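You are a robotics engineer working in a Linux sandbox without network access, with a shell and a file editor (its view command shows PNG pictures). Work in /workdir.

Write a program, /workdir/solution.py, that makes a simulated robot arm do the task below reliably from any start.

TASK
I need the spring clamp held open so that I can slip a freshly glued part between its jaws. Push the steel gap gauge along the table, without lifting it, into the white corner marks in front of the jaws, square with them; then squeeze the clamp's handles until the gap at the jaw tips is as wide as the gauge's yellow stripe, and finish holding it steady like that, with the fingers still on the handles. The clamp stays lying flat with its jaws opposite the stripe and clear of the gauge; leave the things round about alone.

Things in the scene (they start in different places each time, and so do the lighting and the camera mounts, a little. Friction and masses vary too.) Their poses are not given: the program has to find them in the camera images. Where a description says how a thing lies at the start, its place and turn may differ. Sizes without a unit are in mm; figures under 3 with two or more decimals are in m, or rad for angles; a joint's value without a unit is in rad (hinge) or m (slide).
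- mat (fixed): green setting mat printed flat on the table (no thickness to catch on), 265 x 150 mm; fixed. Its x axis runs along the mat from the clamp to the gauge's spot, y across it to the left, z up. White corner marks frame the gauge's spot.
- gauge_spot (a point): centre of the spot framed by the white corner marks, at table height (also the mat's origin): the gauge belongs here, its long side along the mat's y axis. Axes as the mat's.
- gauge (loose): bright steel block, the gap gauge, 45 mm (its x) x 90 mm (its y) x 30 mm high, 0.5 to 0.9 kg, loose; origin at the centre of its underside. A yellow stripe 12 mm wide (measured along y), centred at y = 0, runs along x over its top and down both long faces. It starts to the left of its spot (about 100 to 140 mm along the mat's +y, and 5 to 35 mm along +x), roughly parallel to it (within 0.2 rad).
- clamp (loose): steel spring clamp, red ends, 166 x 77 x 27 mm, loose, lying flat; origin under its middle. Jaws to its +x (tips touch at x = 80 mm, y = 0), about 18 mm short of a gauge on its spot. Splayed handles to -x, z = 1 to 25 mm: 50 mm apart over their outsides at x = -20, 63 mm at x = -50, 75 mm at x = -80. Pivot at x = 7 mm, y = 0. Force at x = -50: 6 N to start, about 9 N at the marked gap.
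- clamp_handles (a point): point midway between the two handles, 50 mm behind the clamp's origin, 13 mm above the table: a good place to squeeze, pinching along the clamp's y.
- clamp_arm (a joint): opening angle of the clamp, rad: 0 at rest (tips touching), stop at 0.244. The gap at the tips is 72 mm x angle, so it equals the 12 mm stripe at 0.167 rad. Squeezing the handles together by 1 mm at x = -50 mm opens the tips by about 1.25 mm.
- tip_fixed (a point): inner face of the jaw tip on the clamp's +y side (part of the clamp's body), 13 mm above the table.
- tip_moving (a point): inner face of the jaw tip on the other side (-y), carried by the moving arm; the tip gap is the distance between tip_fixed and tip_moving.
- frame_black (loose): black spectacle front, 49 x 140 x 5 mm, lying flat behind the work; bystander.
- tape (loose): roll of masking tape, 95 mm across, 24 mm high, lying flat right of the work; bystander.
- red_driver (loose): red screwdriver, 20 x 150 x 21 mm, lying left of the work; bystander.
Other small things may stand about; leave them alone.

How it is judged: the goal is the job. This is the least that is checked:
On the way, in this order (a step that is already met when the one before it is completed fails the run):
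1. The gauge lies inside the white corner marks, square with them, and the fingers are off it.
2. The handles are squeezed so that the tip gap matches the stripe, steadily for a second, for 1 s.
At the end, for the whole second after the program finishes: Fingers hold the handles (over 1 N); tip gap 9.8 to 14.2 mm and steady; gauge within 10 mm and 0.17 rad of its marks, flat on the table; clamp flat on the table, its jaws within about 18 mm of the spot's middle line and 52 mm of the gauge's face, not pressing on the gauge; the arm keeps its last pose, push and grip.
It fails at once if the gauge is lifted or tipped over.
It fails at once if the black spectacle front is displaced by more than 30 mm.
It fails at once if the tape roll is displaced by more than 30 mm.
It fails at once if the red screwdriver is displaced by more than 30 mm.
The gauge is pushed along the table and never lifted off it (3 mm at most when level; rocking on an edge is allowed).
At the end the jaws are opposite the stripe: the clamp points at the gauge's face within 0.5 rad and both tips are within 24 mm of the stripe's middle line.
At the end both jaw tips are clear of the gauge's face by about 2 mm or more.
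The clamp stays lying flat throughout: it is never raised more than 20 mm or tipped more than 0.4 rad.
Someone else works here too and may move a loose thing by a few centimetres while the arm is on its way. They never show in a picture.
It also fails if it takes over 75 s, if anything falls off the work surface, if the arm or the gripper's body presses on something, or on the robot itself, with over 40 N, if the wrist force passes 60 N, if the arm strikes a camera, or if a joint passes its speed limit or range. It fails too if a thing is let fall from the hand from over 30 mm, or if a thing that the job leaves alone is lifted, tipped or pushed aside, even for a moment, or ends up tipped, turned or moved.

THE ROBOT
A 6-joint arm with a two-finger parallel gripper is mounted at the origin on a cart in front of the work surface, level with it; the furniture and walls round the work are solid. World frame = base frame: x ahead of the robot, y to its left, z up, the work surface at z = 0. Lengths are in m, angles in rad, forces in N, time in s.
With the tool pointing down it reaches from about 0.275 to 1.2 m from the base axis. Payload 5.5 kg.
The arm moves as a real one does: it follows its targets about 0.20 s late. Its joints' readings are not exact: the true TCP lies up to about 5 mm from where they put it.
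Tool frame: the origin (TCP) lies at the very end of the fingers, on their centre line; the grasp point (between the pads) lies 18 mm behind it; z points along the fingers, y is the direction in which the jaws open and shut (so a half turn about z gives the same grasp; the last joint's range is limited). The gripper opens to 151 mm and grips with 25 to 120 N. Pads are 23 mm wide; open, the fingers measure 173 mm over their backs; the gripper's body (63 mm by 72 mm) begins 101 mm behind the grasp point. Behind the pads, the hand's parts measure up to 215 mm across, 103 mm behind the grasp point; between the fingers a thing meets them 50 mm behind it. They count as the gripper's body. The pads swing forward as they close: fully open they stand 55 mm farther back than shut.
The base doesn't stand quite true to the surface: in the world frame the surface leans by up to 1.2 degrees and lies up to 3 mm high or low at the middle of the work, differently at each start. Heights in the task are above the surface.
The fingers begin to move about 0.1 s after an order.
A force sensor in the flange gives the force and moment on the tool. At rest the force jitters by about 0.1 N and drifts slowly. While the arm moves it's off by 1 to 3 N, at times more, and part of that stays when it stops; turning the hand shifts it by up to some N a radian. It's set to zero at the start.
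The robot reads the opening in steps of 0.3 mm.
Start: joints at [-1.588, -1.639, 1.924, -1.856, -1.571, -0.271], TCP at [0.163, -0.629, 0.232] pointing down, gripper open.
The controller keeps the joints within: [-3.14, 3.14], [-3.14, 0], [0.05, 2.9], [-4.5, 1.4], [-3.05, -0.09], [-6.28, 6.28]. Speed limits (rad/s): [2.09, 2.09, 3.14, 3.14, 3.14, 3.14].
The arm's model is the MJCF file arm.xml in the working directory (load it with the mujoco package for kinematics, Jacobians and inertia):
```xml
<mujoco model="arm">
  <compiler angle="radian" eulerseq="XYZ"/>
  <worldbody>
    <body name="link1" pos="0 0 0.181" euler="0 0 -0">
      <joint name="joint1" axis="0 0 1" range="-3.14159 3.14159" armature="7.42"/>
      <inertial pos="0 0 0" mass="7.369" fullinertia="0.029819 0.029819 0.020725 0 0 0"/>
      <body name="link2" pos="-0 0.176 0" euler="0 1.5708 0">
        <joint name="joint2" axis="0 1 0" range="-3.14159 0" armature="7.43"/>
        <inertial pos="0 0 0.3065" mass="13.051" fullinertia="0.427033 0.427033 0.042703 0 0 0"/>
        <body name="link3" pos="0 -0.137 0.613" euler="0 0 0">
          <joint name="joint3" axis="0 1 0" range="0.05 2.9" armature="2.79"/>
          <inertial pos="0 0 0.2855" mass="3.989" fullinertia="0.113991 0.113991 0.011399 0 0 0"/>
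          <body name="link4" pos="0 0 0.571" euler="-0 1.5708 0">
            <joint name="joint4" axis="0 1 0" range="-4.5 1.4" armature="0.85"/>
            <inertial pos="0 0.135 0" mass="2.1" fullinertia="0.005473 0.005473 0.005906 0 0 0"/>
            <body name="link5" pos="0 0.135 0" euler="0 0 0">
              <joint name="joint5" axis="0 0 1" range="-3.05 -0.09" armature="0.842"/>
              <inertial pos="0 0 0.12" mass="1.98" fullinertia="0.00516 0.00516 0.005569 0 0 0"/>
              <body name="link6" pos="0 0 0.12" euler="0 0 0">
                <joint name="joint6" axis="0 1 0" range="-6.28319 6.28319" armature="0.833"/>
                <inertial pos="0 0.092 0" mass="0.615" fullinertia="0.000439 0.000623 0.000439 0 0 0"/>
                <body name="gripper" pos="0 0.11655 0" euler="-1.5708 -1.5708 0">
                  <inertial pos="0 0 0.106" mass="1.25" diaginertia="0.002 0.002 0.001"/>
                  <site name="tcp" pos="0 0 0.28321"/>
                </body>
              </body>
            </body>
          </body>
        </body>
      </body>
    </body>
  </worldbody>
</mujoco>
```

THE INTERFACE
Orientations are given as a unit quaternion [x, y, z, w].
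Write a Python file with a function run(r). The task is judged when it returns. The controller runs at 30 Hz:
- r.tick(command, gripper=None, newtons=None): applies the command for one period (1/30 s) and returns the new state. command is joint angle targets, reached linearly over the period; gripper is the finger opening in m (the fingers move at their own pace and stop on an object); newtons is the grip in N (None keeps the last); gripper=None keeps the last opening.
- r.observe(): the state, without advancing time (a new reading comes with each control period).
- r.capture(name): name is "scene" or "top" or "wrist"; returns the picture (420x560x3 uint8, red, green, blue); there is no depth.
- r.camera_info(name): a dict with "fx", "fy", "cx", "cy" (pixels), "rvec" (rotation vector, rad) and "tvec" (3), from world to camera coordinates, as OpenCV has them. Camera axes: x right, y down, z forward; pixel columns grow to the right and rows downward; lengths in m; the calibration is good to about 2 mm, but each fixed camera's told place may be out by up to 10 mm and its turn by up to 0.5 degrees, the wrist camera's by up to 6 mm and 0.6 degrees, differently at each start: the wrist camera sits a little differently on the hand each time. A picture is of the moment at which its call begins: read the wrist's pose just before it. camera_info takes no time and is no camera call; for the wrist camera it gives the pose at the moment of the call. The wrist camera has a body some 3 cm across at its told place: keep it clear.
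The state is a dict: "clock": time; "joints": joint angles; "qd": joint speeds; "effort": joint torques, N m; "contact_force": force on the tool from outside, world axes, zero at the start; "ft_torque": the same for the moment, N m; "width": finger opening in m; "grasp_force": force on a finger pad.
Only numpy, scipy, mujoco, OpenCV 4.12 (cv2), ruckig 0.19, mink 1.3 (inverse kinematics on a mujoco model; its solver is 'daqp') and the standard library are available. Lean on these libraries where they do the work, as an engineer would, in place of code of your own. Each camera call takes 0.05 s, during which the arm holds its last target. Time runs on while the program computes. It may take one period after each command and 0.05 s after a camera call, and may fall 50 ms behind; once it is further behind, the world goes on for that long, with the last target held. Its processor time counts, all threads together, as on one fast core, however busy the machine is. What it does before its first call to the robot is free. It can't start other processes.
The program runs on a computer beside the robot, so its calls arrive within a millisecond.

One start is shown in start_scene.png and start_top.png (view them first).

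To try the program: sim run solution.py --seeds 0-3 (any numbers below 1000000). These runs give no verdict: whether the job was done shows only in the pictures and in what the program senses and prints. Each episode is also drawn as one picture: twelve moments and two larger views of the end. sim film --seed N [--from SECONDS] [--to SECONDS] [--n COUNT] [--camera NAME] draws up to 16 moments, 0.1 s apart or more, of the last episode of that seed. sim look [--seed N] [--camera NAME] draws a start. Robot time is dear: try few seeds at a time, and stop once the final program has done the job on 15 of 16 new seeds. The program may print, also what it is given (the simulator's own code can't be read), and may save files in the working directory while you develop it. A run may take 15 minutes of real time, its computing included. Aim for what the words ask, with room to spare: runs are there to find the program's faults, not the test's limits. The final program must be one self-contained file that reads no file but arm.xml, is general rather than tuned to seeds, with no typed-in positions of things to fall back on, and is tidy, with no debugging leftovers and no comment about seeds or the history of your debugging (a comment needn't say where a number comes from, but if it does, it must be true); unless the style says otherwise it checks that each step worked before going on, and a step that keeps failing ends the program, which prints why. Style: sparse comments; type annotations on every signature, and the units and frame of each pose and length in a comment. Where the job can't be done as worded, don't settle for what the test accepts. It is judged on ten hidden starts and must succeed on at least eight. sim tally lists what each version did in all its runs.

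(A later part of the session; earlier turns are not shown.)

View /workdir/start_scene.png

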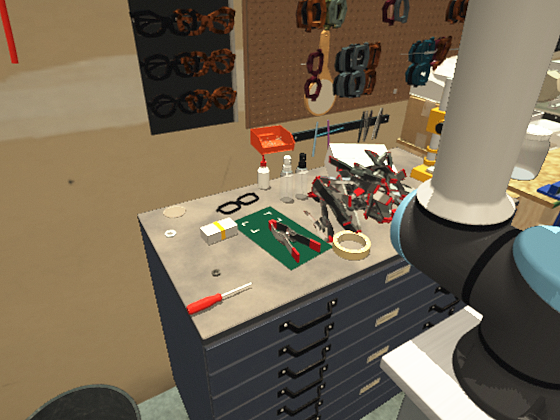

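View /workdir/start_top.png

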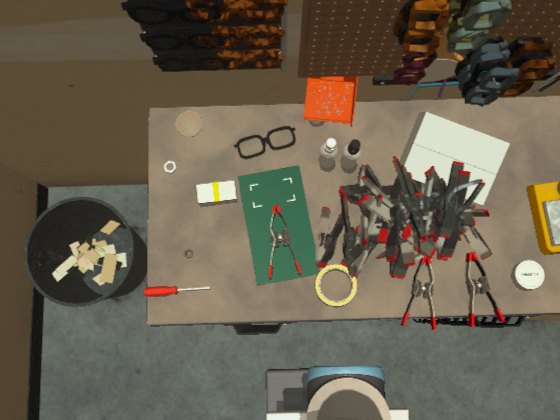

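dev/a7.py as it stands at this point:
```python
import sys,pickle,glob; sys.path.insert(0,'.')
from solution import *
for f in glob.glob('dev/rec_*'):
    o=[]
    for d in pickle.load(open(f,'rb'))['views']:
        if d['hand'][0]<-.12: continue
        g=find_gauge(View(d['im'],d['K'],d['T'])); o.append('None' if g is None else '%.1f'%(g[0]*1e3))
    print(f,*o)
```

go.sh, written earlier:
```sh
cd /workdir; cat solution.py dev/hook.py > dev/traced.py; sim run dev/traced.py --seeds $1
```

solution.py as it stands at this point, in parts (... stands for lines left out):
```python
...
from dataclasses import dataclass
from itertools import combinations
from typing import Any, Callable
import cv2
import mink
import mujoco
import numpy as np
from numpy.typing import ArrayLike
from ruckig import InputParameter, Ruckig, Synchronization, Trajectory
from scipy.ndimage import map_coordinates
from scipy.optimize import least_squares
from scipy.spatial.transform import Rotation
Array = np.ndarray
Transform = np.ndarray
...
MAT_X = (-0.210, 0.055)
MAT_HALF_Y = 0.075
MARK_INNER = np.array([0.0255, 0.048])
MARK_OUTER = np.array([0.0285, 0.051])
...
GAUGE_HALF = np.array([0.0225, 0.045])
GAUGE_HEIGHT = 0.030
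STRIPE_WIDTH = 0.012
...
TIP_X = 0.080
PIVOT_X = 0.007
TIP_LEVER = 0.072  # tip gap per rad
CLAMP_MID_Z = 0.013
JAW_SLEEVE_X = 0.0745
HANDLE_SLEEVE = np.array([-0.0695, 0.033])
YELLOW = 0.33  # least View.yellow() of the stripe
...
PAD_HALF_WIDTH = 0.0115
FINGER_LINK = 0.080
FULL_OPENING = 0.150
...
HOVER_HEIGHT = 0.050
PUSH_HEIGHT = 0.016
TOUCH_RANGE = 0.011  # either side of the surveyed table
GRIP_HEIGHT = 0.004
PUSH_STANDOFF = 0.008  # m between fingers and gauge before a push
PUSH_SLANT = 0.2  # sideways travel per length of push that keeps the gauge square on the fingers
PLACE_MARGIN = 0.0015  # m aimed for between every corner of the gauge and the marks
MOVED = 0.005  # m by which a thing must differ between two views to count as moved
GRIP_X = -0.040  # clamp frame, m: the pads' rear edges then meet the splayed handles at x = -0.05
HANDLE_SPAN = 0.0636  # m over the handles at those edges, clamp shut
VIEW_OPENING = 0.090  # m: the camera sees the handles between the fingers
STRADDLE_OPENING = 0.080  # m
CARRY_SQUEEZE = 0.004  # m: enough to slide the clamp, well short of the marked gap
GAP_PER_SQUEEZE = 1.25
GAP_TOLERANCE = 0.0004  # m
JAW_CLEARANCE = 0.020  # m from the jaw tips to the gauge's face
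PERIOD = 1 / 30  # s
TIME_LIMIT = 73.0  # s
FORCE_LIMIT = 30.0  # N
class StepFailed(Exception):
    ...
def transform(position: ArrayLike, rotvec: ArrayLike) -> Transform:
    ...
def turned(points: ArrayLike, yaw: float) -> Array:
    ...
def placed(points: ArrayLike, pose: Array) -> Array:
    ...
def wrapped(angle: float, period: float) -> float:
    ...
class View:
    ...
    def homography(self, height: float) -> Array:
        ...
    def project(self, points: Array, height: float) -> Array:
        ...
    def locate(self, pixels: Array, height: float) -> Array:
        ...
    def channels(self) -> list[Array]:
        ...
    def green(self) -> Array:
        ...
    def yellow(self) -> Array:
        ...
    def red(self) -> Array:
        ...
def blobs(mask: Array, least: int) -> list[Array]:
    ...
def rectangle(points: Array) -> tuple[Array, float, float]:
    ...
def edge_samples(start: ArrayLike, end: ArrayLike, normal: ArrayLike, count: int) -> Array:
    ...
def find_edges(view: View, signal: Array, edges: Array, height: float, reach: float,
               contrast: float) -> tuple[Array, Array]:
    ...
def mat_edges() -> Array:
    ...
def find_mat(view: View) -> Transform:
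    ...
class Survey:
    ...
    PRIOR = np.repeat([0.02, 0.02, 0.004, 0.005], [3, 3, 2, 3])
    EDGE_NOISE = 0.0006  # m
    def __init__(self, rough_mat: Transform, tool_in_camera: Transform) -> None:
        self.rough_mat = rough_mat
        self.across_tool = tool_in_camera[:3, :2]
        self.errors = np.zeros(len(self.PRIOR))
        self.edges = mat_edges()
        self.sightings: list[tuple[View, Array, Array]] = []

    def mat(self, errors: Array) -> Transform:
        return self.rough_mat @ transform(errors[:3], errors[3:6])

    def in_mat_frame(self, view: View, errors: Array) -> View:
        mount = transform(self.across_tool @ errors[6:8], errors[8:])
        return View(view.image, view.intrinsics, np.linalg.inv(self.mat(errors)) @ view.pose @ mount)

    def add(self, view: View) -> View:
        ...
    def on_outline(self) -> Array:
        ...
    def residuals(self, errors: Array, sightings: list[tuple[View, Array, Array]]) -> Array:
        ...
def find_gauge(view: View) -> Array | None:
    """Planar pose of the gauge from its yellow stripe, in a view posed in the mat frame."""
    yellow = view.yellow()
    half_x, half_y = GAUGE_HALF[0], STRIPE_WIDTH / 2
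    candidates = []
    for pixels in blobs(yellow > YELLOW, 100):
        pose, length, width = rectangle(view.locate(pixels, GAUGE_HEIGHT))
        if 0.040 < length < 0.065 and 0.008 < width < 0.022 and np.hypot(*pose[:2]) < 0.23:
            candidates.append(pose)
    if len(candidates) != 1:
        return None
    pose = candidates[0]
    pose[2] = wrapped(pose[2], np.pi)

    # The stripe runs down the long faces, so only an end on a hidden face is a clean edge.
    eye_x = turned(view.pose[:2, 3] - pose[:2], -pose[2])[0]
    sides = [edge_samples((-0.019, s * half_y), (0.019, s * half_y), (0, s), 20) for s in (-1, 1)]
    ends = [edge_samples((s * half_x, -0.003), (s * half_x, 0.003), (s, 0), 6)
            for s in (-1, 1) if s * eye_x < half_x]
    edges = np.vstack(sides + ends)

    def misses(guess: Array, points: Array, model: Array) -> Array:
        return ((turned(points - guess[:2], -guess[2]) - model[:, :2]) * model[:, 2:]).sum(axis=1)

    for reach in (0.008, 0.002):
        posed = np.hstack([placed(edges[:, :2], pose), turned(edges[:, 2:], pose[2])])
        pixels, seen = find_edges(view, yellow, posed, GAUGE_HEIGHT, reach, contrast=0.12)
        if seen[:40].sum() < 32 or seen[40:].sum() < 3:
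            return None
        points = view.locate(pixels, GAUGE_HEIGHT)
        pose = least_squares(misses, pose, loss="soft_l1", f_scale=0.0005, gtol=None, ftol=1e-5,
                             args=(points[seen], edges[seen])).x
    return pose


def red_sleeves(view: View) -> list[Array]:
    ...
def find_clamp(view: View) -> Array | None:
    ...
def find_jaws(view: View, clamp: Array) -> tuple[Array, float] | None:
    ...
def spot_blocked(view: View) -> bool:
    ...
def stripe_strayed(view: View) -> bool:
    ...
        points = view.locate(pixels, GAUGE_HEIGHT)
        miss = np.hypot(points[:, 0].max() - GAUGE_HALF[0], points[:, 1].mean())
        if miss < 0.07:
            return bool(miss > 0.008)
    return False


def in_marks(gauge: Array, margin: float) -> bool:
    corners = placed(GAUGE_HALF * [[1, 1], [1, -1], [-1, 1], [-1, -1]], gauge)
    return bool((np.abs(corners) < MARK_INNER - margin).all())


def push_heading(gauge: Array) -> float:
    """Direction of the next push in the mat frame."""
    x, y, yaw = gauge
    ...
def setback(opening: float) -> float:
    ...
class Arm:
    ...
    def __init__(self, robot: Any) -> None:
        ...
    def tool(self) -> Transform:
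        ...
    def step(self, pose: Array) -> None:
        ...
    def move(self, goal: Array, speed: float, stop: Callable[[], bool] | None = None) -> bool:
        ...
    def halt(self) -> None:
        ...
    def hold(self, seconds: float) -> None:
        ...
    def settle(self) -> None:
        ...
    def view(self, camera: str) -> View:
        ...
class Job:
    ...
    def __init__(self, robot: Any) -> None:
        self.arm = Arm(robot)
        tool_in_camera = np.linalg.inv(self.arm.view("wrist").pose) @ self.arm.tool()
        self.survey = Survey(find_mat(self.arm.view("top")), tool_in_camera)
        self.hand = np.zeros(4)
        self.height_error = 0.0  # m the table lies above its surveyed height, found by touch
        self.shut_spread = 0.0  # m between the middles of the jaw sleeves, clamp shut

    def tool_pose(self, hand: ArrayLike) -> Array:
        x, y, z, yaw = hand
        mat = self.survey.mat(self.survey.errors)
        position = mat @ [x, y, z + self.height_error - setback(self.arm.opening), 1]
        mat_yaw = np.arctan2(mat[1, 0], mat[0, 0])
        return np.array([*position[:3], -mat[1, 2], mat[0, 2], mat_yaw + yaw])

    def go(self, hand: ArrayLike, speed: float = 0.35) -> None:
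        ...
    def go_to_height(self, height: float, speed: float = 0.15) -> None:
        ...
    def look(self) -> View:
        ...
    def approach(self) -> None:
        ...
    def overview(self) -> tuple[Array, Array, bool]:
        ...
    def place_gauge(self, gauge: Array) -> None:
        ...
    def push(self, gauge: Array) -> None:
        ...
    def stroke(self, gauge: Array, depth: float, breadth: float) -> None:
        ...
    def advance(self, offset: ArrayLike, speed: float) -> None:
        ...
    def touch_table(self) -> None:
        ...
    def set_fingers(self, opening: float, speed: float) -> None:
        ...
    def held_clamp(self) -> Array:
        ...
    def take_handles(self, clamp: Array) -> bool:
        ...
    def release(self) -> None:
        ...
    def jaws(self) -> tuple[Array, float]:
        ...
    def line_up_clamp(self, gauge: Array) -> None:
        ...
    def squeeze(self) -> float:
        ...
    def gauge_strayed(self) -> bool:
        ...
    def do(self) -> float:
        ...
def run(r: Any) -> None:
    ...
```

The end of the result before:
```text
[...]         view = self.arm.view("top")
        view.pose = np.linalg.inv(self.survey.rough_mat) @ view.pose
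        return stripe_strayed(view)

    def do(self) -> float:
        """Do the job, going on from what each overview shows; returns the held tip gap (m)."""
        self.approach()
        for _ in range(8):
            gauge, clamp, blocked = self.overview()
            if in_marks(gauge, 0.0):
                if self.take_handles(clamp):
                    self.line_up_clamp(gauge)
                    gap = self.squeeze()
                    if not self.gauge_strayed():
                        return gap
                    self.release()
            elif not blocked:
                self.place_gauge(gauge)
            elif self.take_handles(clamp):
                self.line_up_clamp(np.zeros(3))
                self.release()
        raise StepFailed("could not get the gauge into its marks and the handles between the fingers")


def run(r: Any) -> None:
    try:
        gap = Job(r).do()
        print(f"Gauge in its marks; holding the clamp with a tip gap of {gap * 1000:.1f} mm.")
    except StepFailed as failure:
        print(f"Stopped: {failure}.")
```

```bash
cd /workdir; python - <<'E'
s=open('solution.py').read()
def rep(a,b):
    global s
    assert s.count(a)==1,a
    s=s.replace(a,b)
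rep("half_x, half_y = GAUGE_HALF[0], STRIPE_WIDTH / 2","half_x, half_y = GAUGE_HALF[0] + STRIPE_BLUR, STRIPE_WIDTH / 2")
rep("of the stripe\n\n# Gripper","of the stripe\nSTRIPE_BLUR = 0.0009  # m by which the bright stripe seems to reach past its end\n\n# Gripper")
rep("if s * eye_x < half_x]","if s * eye_x < GAUGE_HALF[0]]")
rep("    edges = np.vstack(sides + ends)\n","    edges = np.vstack(sides + ends)\n    on_end = edges[:, 2] != 0\n")
rep("seen[:40].sum() < 32 or seen[40:].sum() < 3","seen[~on_end].mean() < 0.8 or seen[on_end].sum() < 3")
rep('''    def tool_pose(self, hand: ArrayLike) -> Array:
''','''    def tool_pose(self, hand: ArrayLike) -> Array:
        """World tool pose for a hand pose, at the ordered opening."""
''')
rep('''    def mat(self, errors: Array) -> Transform:
''','''    def mat(self, errors: Array) -> Transform:
        """Pose of the mat in the world."""
''')
rep('''def in_marks(gauge: Array, margin: float) -> bool:
''','''def in_marks(gauge: Array, margin: float) -> bool:
    """Whether a gauge with this planar pose is at least margin (m) inside the marks."""
''')
open('solution.py','w').write(s)
E
python dev/a7.py | head -4; sim run solution.py --seeds 100-107
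```

```text
dev/rec_21578735.pkl 13.3 13.3 13.3 13.3 19.2 10.1 3.5 3.0 3.1 3.3 3.5 -0.1 -0.3 -0.4
dev/rec_21674061.pkl 17.7 18.1 -24.4 -23.7 -23.6 0.4 0.6 -0.1 -0.1 0.6 0.5 -0.1 -0.1 -0.2 0.5
dev/rec_21603714.pkl 31.2 31.1 31.1 31.3 24.2 15.0 8.2 7.7 7.6 7.7 7.8 0.6 -0.1 -0.1 0.3
dev/rec_21628547.pkl 28.8 28.6 28.7 28.9 32.4 23.2 17.2 16.6 16.6 16.6 16.8 0.7 -0.2 -0.4 0.2
seed 100: ran (37.05 s)
  peaks (forces smoothed over 0.04 s; joint_speed as a share of its limit): {'wrist_N': 20.97, 'joint_speed': 0.67}
  printed:
    Gauge in its marks; holding the clamp with a tip gap of 12.0 mm.
seed 101: ran (37.35 s)
  peaks (forces smoothed over 0.04 s; joint_speed as a share of its limit): {'wrist_N': 20.74, 'joint_speed': 0.67}
  printed:
    Gauge in its marks; holding the clamp with a tip gap of 12.0 mm.
seed 102: ran (34.62 s)
  peaks (forces smoothed over 0.04 s; joint_speed as a share of its limit): {'wrist_N': 16.61, 'joint_speed': 0.67}
  printed:
    Gauge in its marks; holding the clamp with a tip gap of 12.0 mm.
seed 103: ran (36.27 s)
  peaks (forces smoothed over 0.04 s; joint_speed as a share of its limit): {'wrist_N': 19.79, 'joint_speed': 0.66}
  printed:
    Gauge in its marks; holding the clamp with a tip gap of 11.9 mm.
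seed 104: ran (31.53 s)
  peaks (forces smoothed over 0.04 s; joint_speed as a share of its limit): {'wrist_N': 20.07, 'joint_speed': 0.68}
  printed:
    Gauge in its marks; holding the clamp with a tip gap of 11.9 mm.
seed 105: ran (36.98 s)
  peaks (forces smoothed over 0.04 s; joint_speed as a share of its limit): {'wrist_N': 18.48, 'joint_speed': 0.66}
  printed:
    Gauge in its marks; holding the clamp with a tip gap of 11.9 mm.
seed 106: ran (36.77 s)
  peaks (forces smoothed over 0.04 s; joint_speed as a share of its limit): {'wrist_N': 18.45, 'joint_speed': 0.68}
  printed:
    Gauge in its marks; holding the clamp with a tip gap of 12.0 mm.
seed 107: ran (30.32 s)
  peaks (forces smoothed over 0.04 s; joint_speed as a share of its limit): {'wrist_N': 19.37, 'joint_speed': 0.69}
  printed:
    Gauge in its marks; holding the clamp with a tip gap of 12.0 mm.
seed 100 drawn, picture: /workdir/pics/film_20_100.png
seed 101 drawn, picture: /workdir/pics/film_20_101.png
seed 102 drawn, picture: /workdir/pics/film_20_102.png
seed 103 drawn, picture: /workdir/pics/film_20_103.png
seed 104 drawn, picture: /workdir/pics/film_20_104.png
seed 105 drawn, picture: /workdir/pics/film_20_105.png
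seed 106 drawn, picture: /workdir/pics/film_20_106.png
seed 107 drawn, picture: /workdir/pics/film_20_107.png
8 run
```

```bash
cd /workdir; cat > dev/ends.py <<'E'
import sys,cv2,numpy as np
im=[]
for f in sys.argv[1:]:
    a=cv2.imread(f); w=a[675:,:600]; t=a[675:,600:]
    x=np.hstack([w[:400,100:480],cv2.resize(t[80:380,160:445],(380,400),interpolation=cv2.INTER_CUBIC)]); cv2.putText(x,f[-7:-4],(5,390),0,.8,(0,255,255),2); im.append(x)
cv2.imwrite('m.png',np.vstack([np.hstack(im[i:i+2]) for i in range(0,len(im),2)]))
E
python dev/ends.py pics/film_20_10?.png
```

View /workdir/m.png

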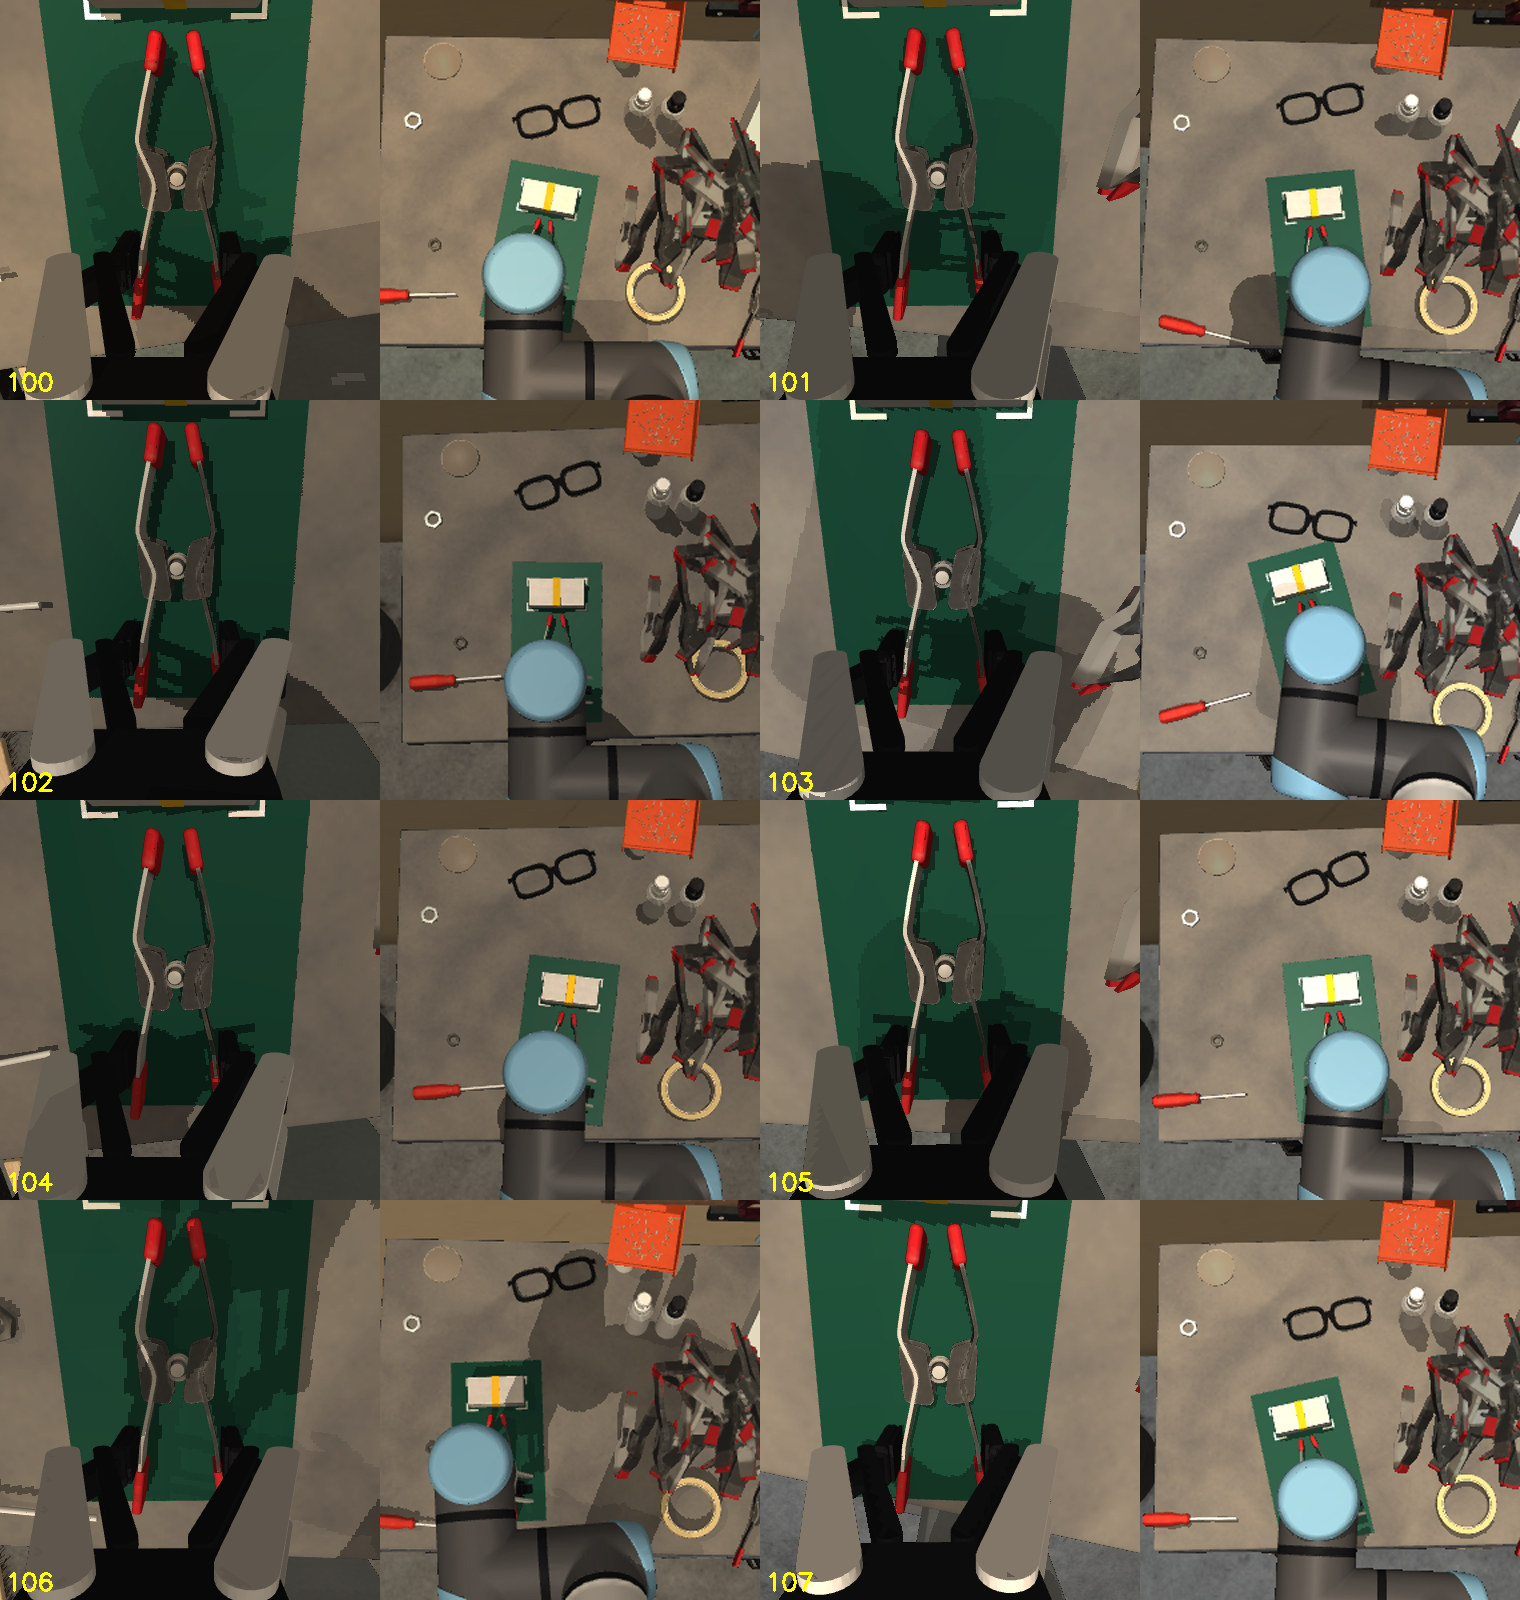

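```bash
cd /workdir; sim film --seed 106 --from 22 --to 36 --n 6 --camera wrist; sim film --seed 106 --n 4 --camera top; sim run solution.py --seeds 108-115 | grep -v printed; cp $(ls -t pics/*| grep -v '_1[01][0-9].png' | head -1) /tmp/x.png; ls -t pics | head -12
```

```text
picture: /workdir/pics/part_0_106.png
picture: /workdir/pics/part_1_106.png
seed 108: ran (29.72 s)
  peaks (forces smoothed over 0.04 s; joint_speed as a share of its limit): {'wrist_N': 18.44, 'joint_speed': 0.65}
    Gauge in its marks; holding the clamp with a tip gap of 11.9 mm.
seed 109: ran (32.02 s)
  peaks (forces smoothed over 0.04 s; joint_speed as a share of its limit): {'wrist_N': 18.53, 'joint_speed': 0.65}
    Gauge in its marks; holding the clamp with a tip gap of 11.9 mm.
seed 110: ran (31.7 s)
  peaks (forces smoothed over 0.04 s; joint_speed as a share of its limit): {'wrist_N': 19.59, 'joint_speed': 0.65}
    Gauge in its marks; holding the clamp with a tip gap of 12.0 mm.
seed 111: ran (30.28 s)
  peaks (forces smoothed over 0.04 s; joint_speed as a share of its limit): {'wrist_N': 18.92, 'joint_speed': 0.66}
    Gauge in its marks; holding the clamp with a tip gap of 11.9 mm.
seed 112: ran (30.82 s)
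  peaks (forces smoothed over 0.04 s; joint_speed as a share of its limit): {'wrist_N': 19.53, 'joint_speed': 0.69}
    Gauge in its marks; holding the clamp with a tip gap of 12.0 mm.
seed 113: ran (31.17 s)
  peaks (forces smoothed over 0.04 s; joint_speed as a share of its limit): {'wrist_N': 19.38, 'joint_speed': 0.64}
    Gauge in its marks; holding the clamp with a tip gap of 11.9 mm.
seed 114: ran (36.38 s)
  peaks (forces smoothed over 0.04 s; joint_speed as a share of its limit): {'wrist_N': 21.42, 'joint_speed': 0.69}
    Gauge in its marks; holding the clamp with a tip gap of 11.9 mm.
seed 115: ran (28.98 s)
  peaks (forces smoothed over 0.04 s; joint_speed as a share of its limit): {'wrist_N': 34.35, 'joint_speed': 0.65}
    Stopped: the hand ran into something.
seed 108 drawn, picture: /workdir/pics/film_28_108.png
seed 109 drawn, picture: /workdir/pics/film_28_109.png
seed 110 drawn, picture: /workdir/pics/film_28_110.png
seed 111 drawn, picture: /workdir/pics/film_28_111.png
seed 112 drawn, picture: /workdir/pics/film_28_112.png
seed 113 drawn, picture: /workdir/pics/film_28_113.png
seed 114 drawn, picture: /workdir/pics/film_28_114.png
seed 115 drawn, picture: /workdir/pics/film_28_115.png
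8 run
film_28_115.png
film_28_114.png
film_28_113.png
film_28_112.png
film_28_111.png
film_28_110.png
film_28_109.png
film_28_108.png
part_1_106.png
part_0_106.png
film_20_107.png
film_20_106.png
```

View /workdir/pics/film_28_115.png

View /workdir/pics/part_0_106.png

View /workdir/pics/part_1_106.png

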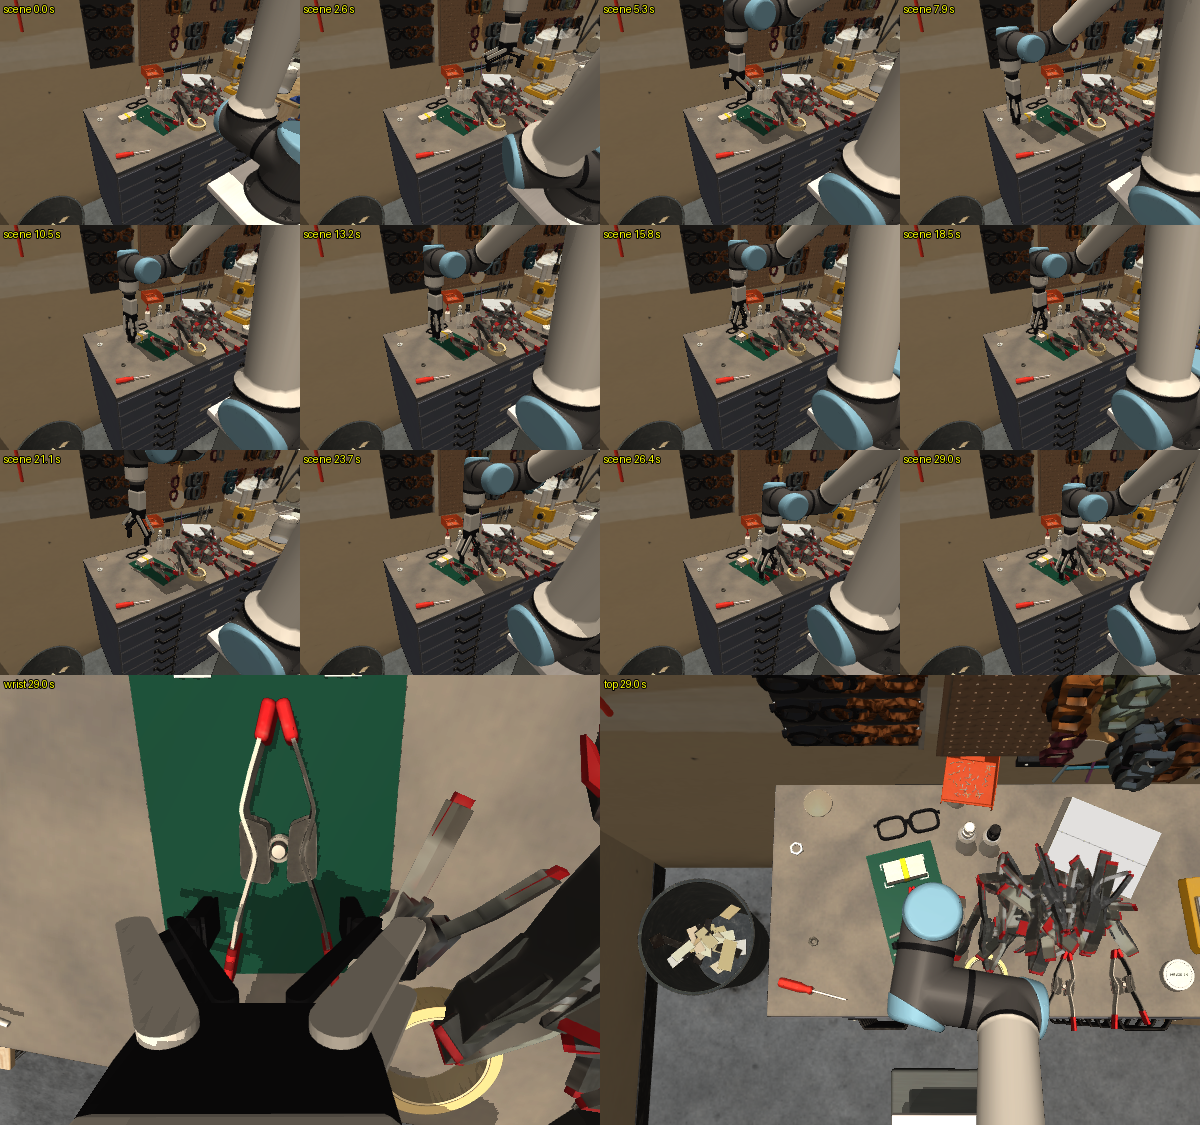

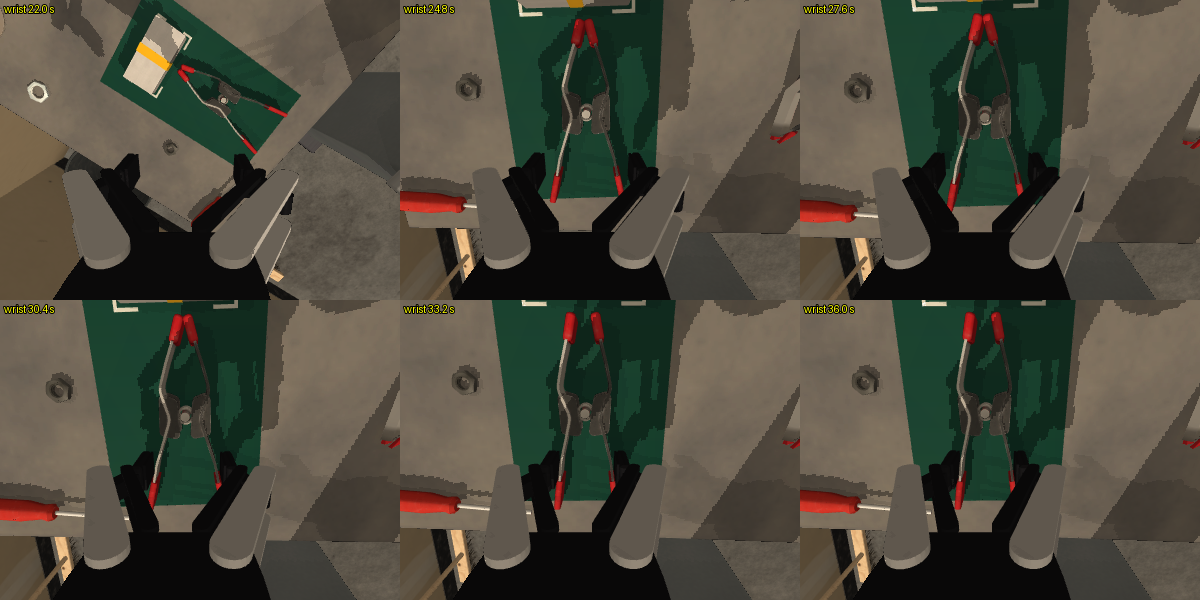

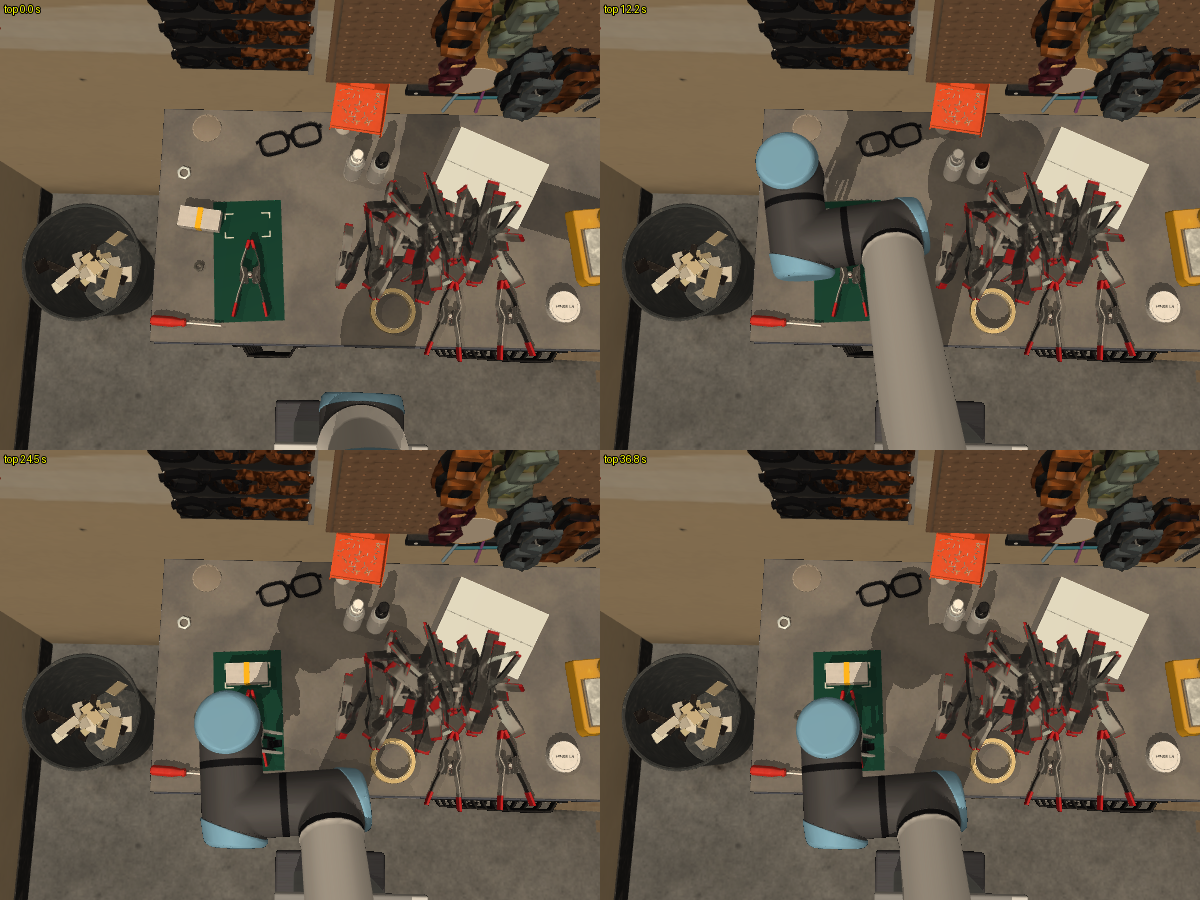

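```bash
cd /workdir; bash dev/go.sh 115 | tail -8; python - <<'E'
import pickle,glob,os,numpy as np
np.set_printoptions(precision=2,suppress=True,linewidth=160)
f=max(glob.glob('dev/rec_*'),key=os.path.getmtime); L=pickle.load(open(f,'rb')); l=np.array(L['log'])
x=l[:,[0,3,7,8,9,10,11]]*[1,1e3,1,1,1,1e3,1]
print(x[-150:-14:8]); print(x[-14:])
for f in sorted(glob.glob('dev/rec_*'),key=os.path.getmtime)[-4:-1]:
    l=np.array(pickle.load(open(f,'rb'))['log']); i=np.argmax(l[:,9]); print(f); print((l[:,[0,3,7,8,9,10,11]]*[1,1e3,1,1,1,1e3,1])[i-5:i+4])
E
```

```text
    21.6 find_gauge [-0.1 -0.5 -0.1]
    21.6 find_clamp [-126.6   -4.9  -12.1]
    23.6 find_clamp [-126.4   -3.9   -6.7]
    24.7 find_clamp [-126.6   -3.8   -6.5]
    Stopped: the hand ran into something.
    dev/rec_21746686.pkl [ 8.1 -2.4 -5.  -4.5 11.7  3.2 -0.8 -0.8 -6.5  3.   2.9]
seed 115 drawn, picture: /workdir/pics/film_29_115.png
1 run
[[22.7  94.29  1.35 -3.04  0.59 90.09  0.  ]
 [22.97 83.43  1.92 -3.49 -0.86 90.09  0.  ]
 [23.23 83.    2.47 -2.72  0.51 90.09  0.  ]
 [23.5  83.    2.48 -1.97 -0.02 90.09  0.  ]
 [23.82 75.3   2.18 -2.01  1.01 90.09  0.  ]
 [24.08 39.45  2.23 -1.59  1.32 90.09  0.  ]
 [24.35 33.04  2.62 -2.32 -0.71 90.09  0.  ]
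 [24.62 33.04  2.24 -2.13 -0.23 90.09  0.  ]
 [24.93 25.42  2.27 -2.32  0.92 80.26  0.  ]
 [25.2  -1.43  1.97 -2.92 -0.06 79.99  0.  ]
 [25.47 -2.78  3.46 15.73 13.02 79.99  8.6 ]
 [25.73 -2.94  2.22 15.59 13.79 79.99  8.74]
 [26.   -4.01  2.19 15.27 13.8  79.99  8.76]
 [26.27 -5.08  2.82 15.43 13.71 79.99  8.7 ]
 [26.53 -6.14  2.74 15.18 13.15 79.99  8.64]
 [26.8  -7.21  2.26 15.25 13.71 79.99  8.59]
 [27.07 -8.28  2.3  15.44 13.62 79.99  8.58]]
[[ 27.33  -9.34   2.17  14.76  14.44  79.99   8.53]
 [ 27.37  -9.48   2.86  14.79  13.79  79.99   8.5 ]
 [ 27.4   -9.61   2.73  15.28  13.54  79.99   8.48]
 [ 27.43  -9.74   2.52  14.91  13.53  79.99   8.5 ]
 [ 27.47  -9.88   2.6   14.67  13.48  79.99   8.48]
 [ 27.5  -10.01   2.68  15.3   14.13  79.99   8.47]
 [ 27.53 -10.14   2.68  14.84  13.91  79.99   8.49]
 [ 27.57 -10.28   2.67  14.72  14.17  79.99   8.49]
 [ 27.6  -10.41   2.71  14.53  13.77  79.99   8.45]
 [ 27.63 -10.54   1.97  15.36  17.28  79.99  10.2 ]
 [ 27.67 -10.68  -1.96  15.98  23.64  79.99  13.84]
 [ 27.7   -9.07  -5.25  16.88  28.9   79.99  16.18]
 [ 27.73  -9.03  -7.15  17.02  32.86  79.99  18.01]
 [ 27.77  -9.14  -6.84  15.15  28.94  79.99  16.05]]
dev/rec_21628547.pkl
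[[ 29.57 -11.67  -2.75   1.12   0.19  87.91   0.  ]
 [ 29.6  -11.8   -3.1    1.24   0.57  87.91   0.  ]
 [ 29.63 -11.94  -3.13   1.36   0.29  87.91   0.  ]
 [ 29.67 -12.07  -4.49   1.04   3.83  87.91   2.04]
 [ 29.7  -11.25  -8.36   2.15  11.5   87.91   5.69]
 [ 29.73 -10.99 -11.68   2.62  17.29  87.91   8.71]
 [ 29.77 -10.34 -11.33   2.31  16.06  87.91   8.03]
 [ 29.8   -9.44  -8.41   2.14   9.87  87.91   4.93]
 [ 29.83  -8.5   -4.37   1.66   1.23  87.91   0.62]]
dev/rec_21660215.pkl
[[ 28.05  -9.38  -2.51   3.88  -0.29  79.99   0.  ]
 [ 28.08  -9.52  -3.05   3.27  -0.15  79.99   0.  ]
 [ 28.12  -9.65  -3.99   3.34   2.95  79.99   1.75]
 [ 28.15  -9.78  -7.82   2.21  10.7   79.99   5.43]
 [ 28.18  -8.94 -10.9    1.8   16.22  79.99   8.1 ]
 [ 28.22  -8.9  -12.83   1.41  20.69  79.99  10.39]
 [ 28.25  -8.65 -11.96   1.88  18.14  79.99   9.11]
 [ 28.28  -8.    -9.88   1.98  13.41  79.99   6.67]
 [ 28.32  -7.1   -6.87   2.38   7.65  79.99   3.81]]
dev/rec_21674061.pkl
[[ 35.63  -6.47   1.05  -2.78   0.65  79.99   0.  ]
 [ 35.67  -6.6    0.87  -2.2    0.35  79.99   0.  ]
 [ 35.7   -6.73  -0.11  -2.57   3.99  79.99   2.11]
 [ 35.73  -6.87  -5.35  -2.7   13.44  79.99   6.44]
 [ 35.77  -6.02  -8.56  -2.19  19.23  79.99   9.44]
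 [ 35.8   -5.99 -11.16  -2.18  24.5   79.99  11.97]
 [ 35.83  -5.73 -10.41  -2.23  21.56  79.99  10.63]
 [ 35.87  -5.08  -7.55  -2.45  16.38  79.99   7.91]
 [ 35.9   -4.18  -4.5   -2.85   9.45  79.99   4.57]]
```

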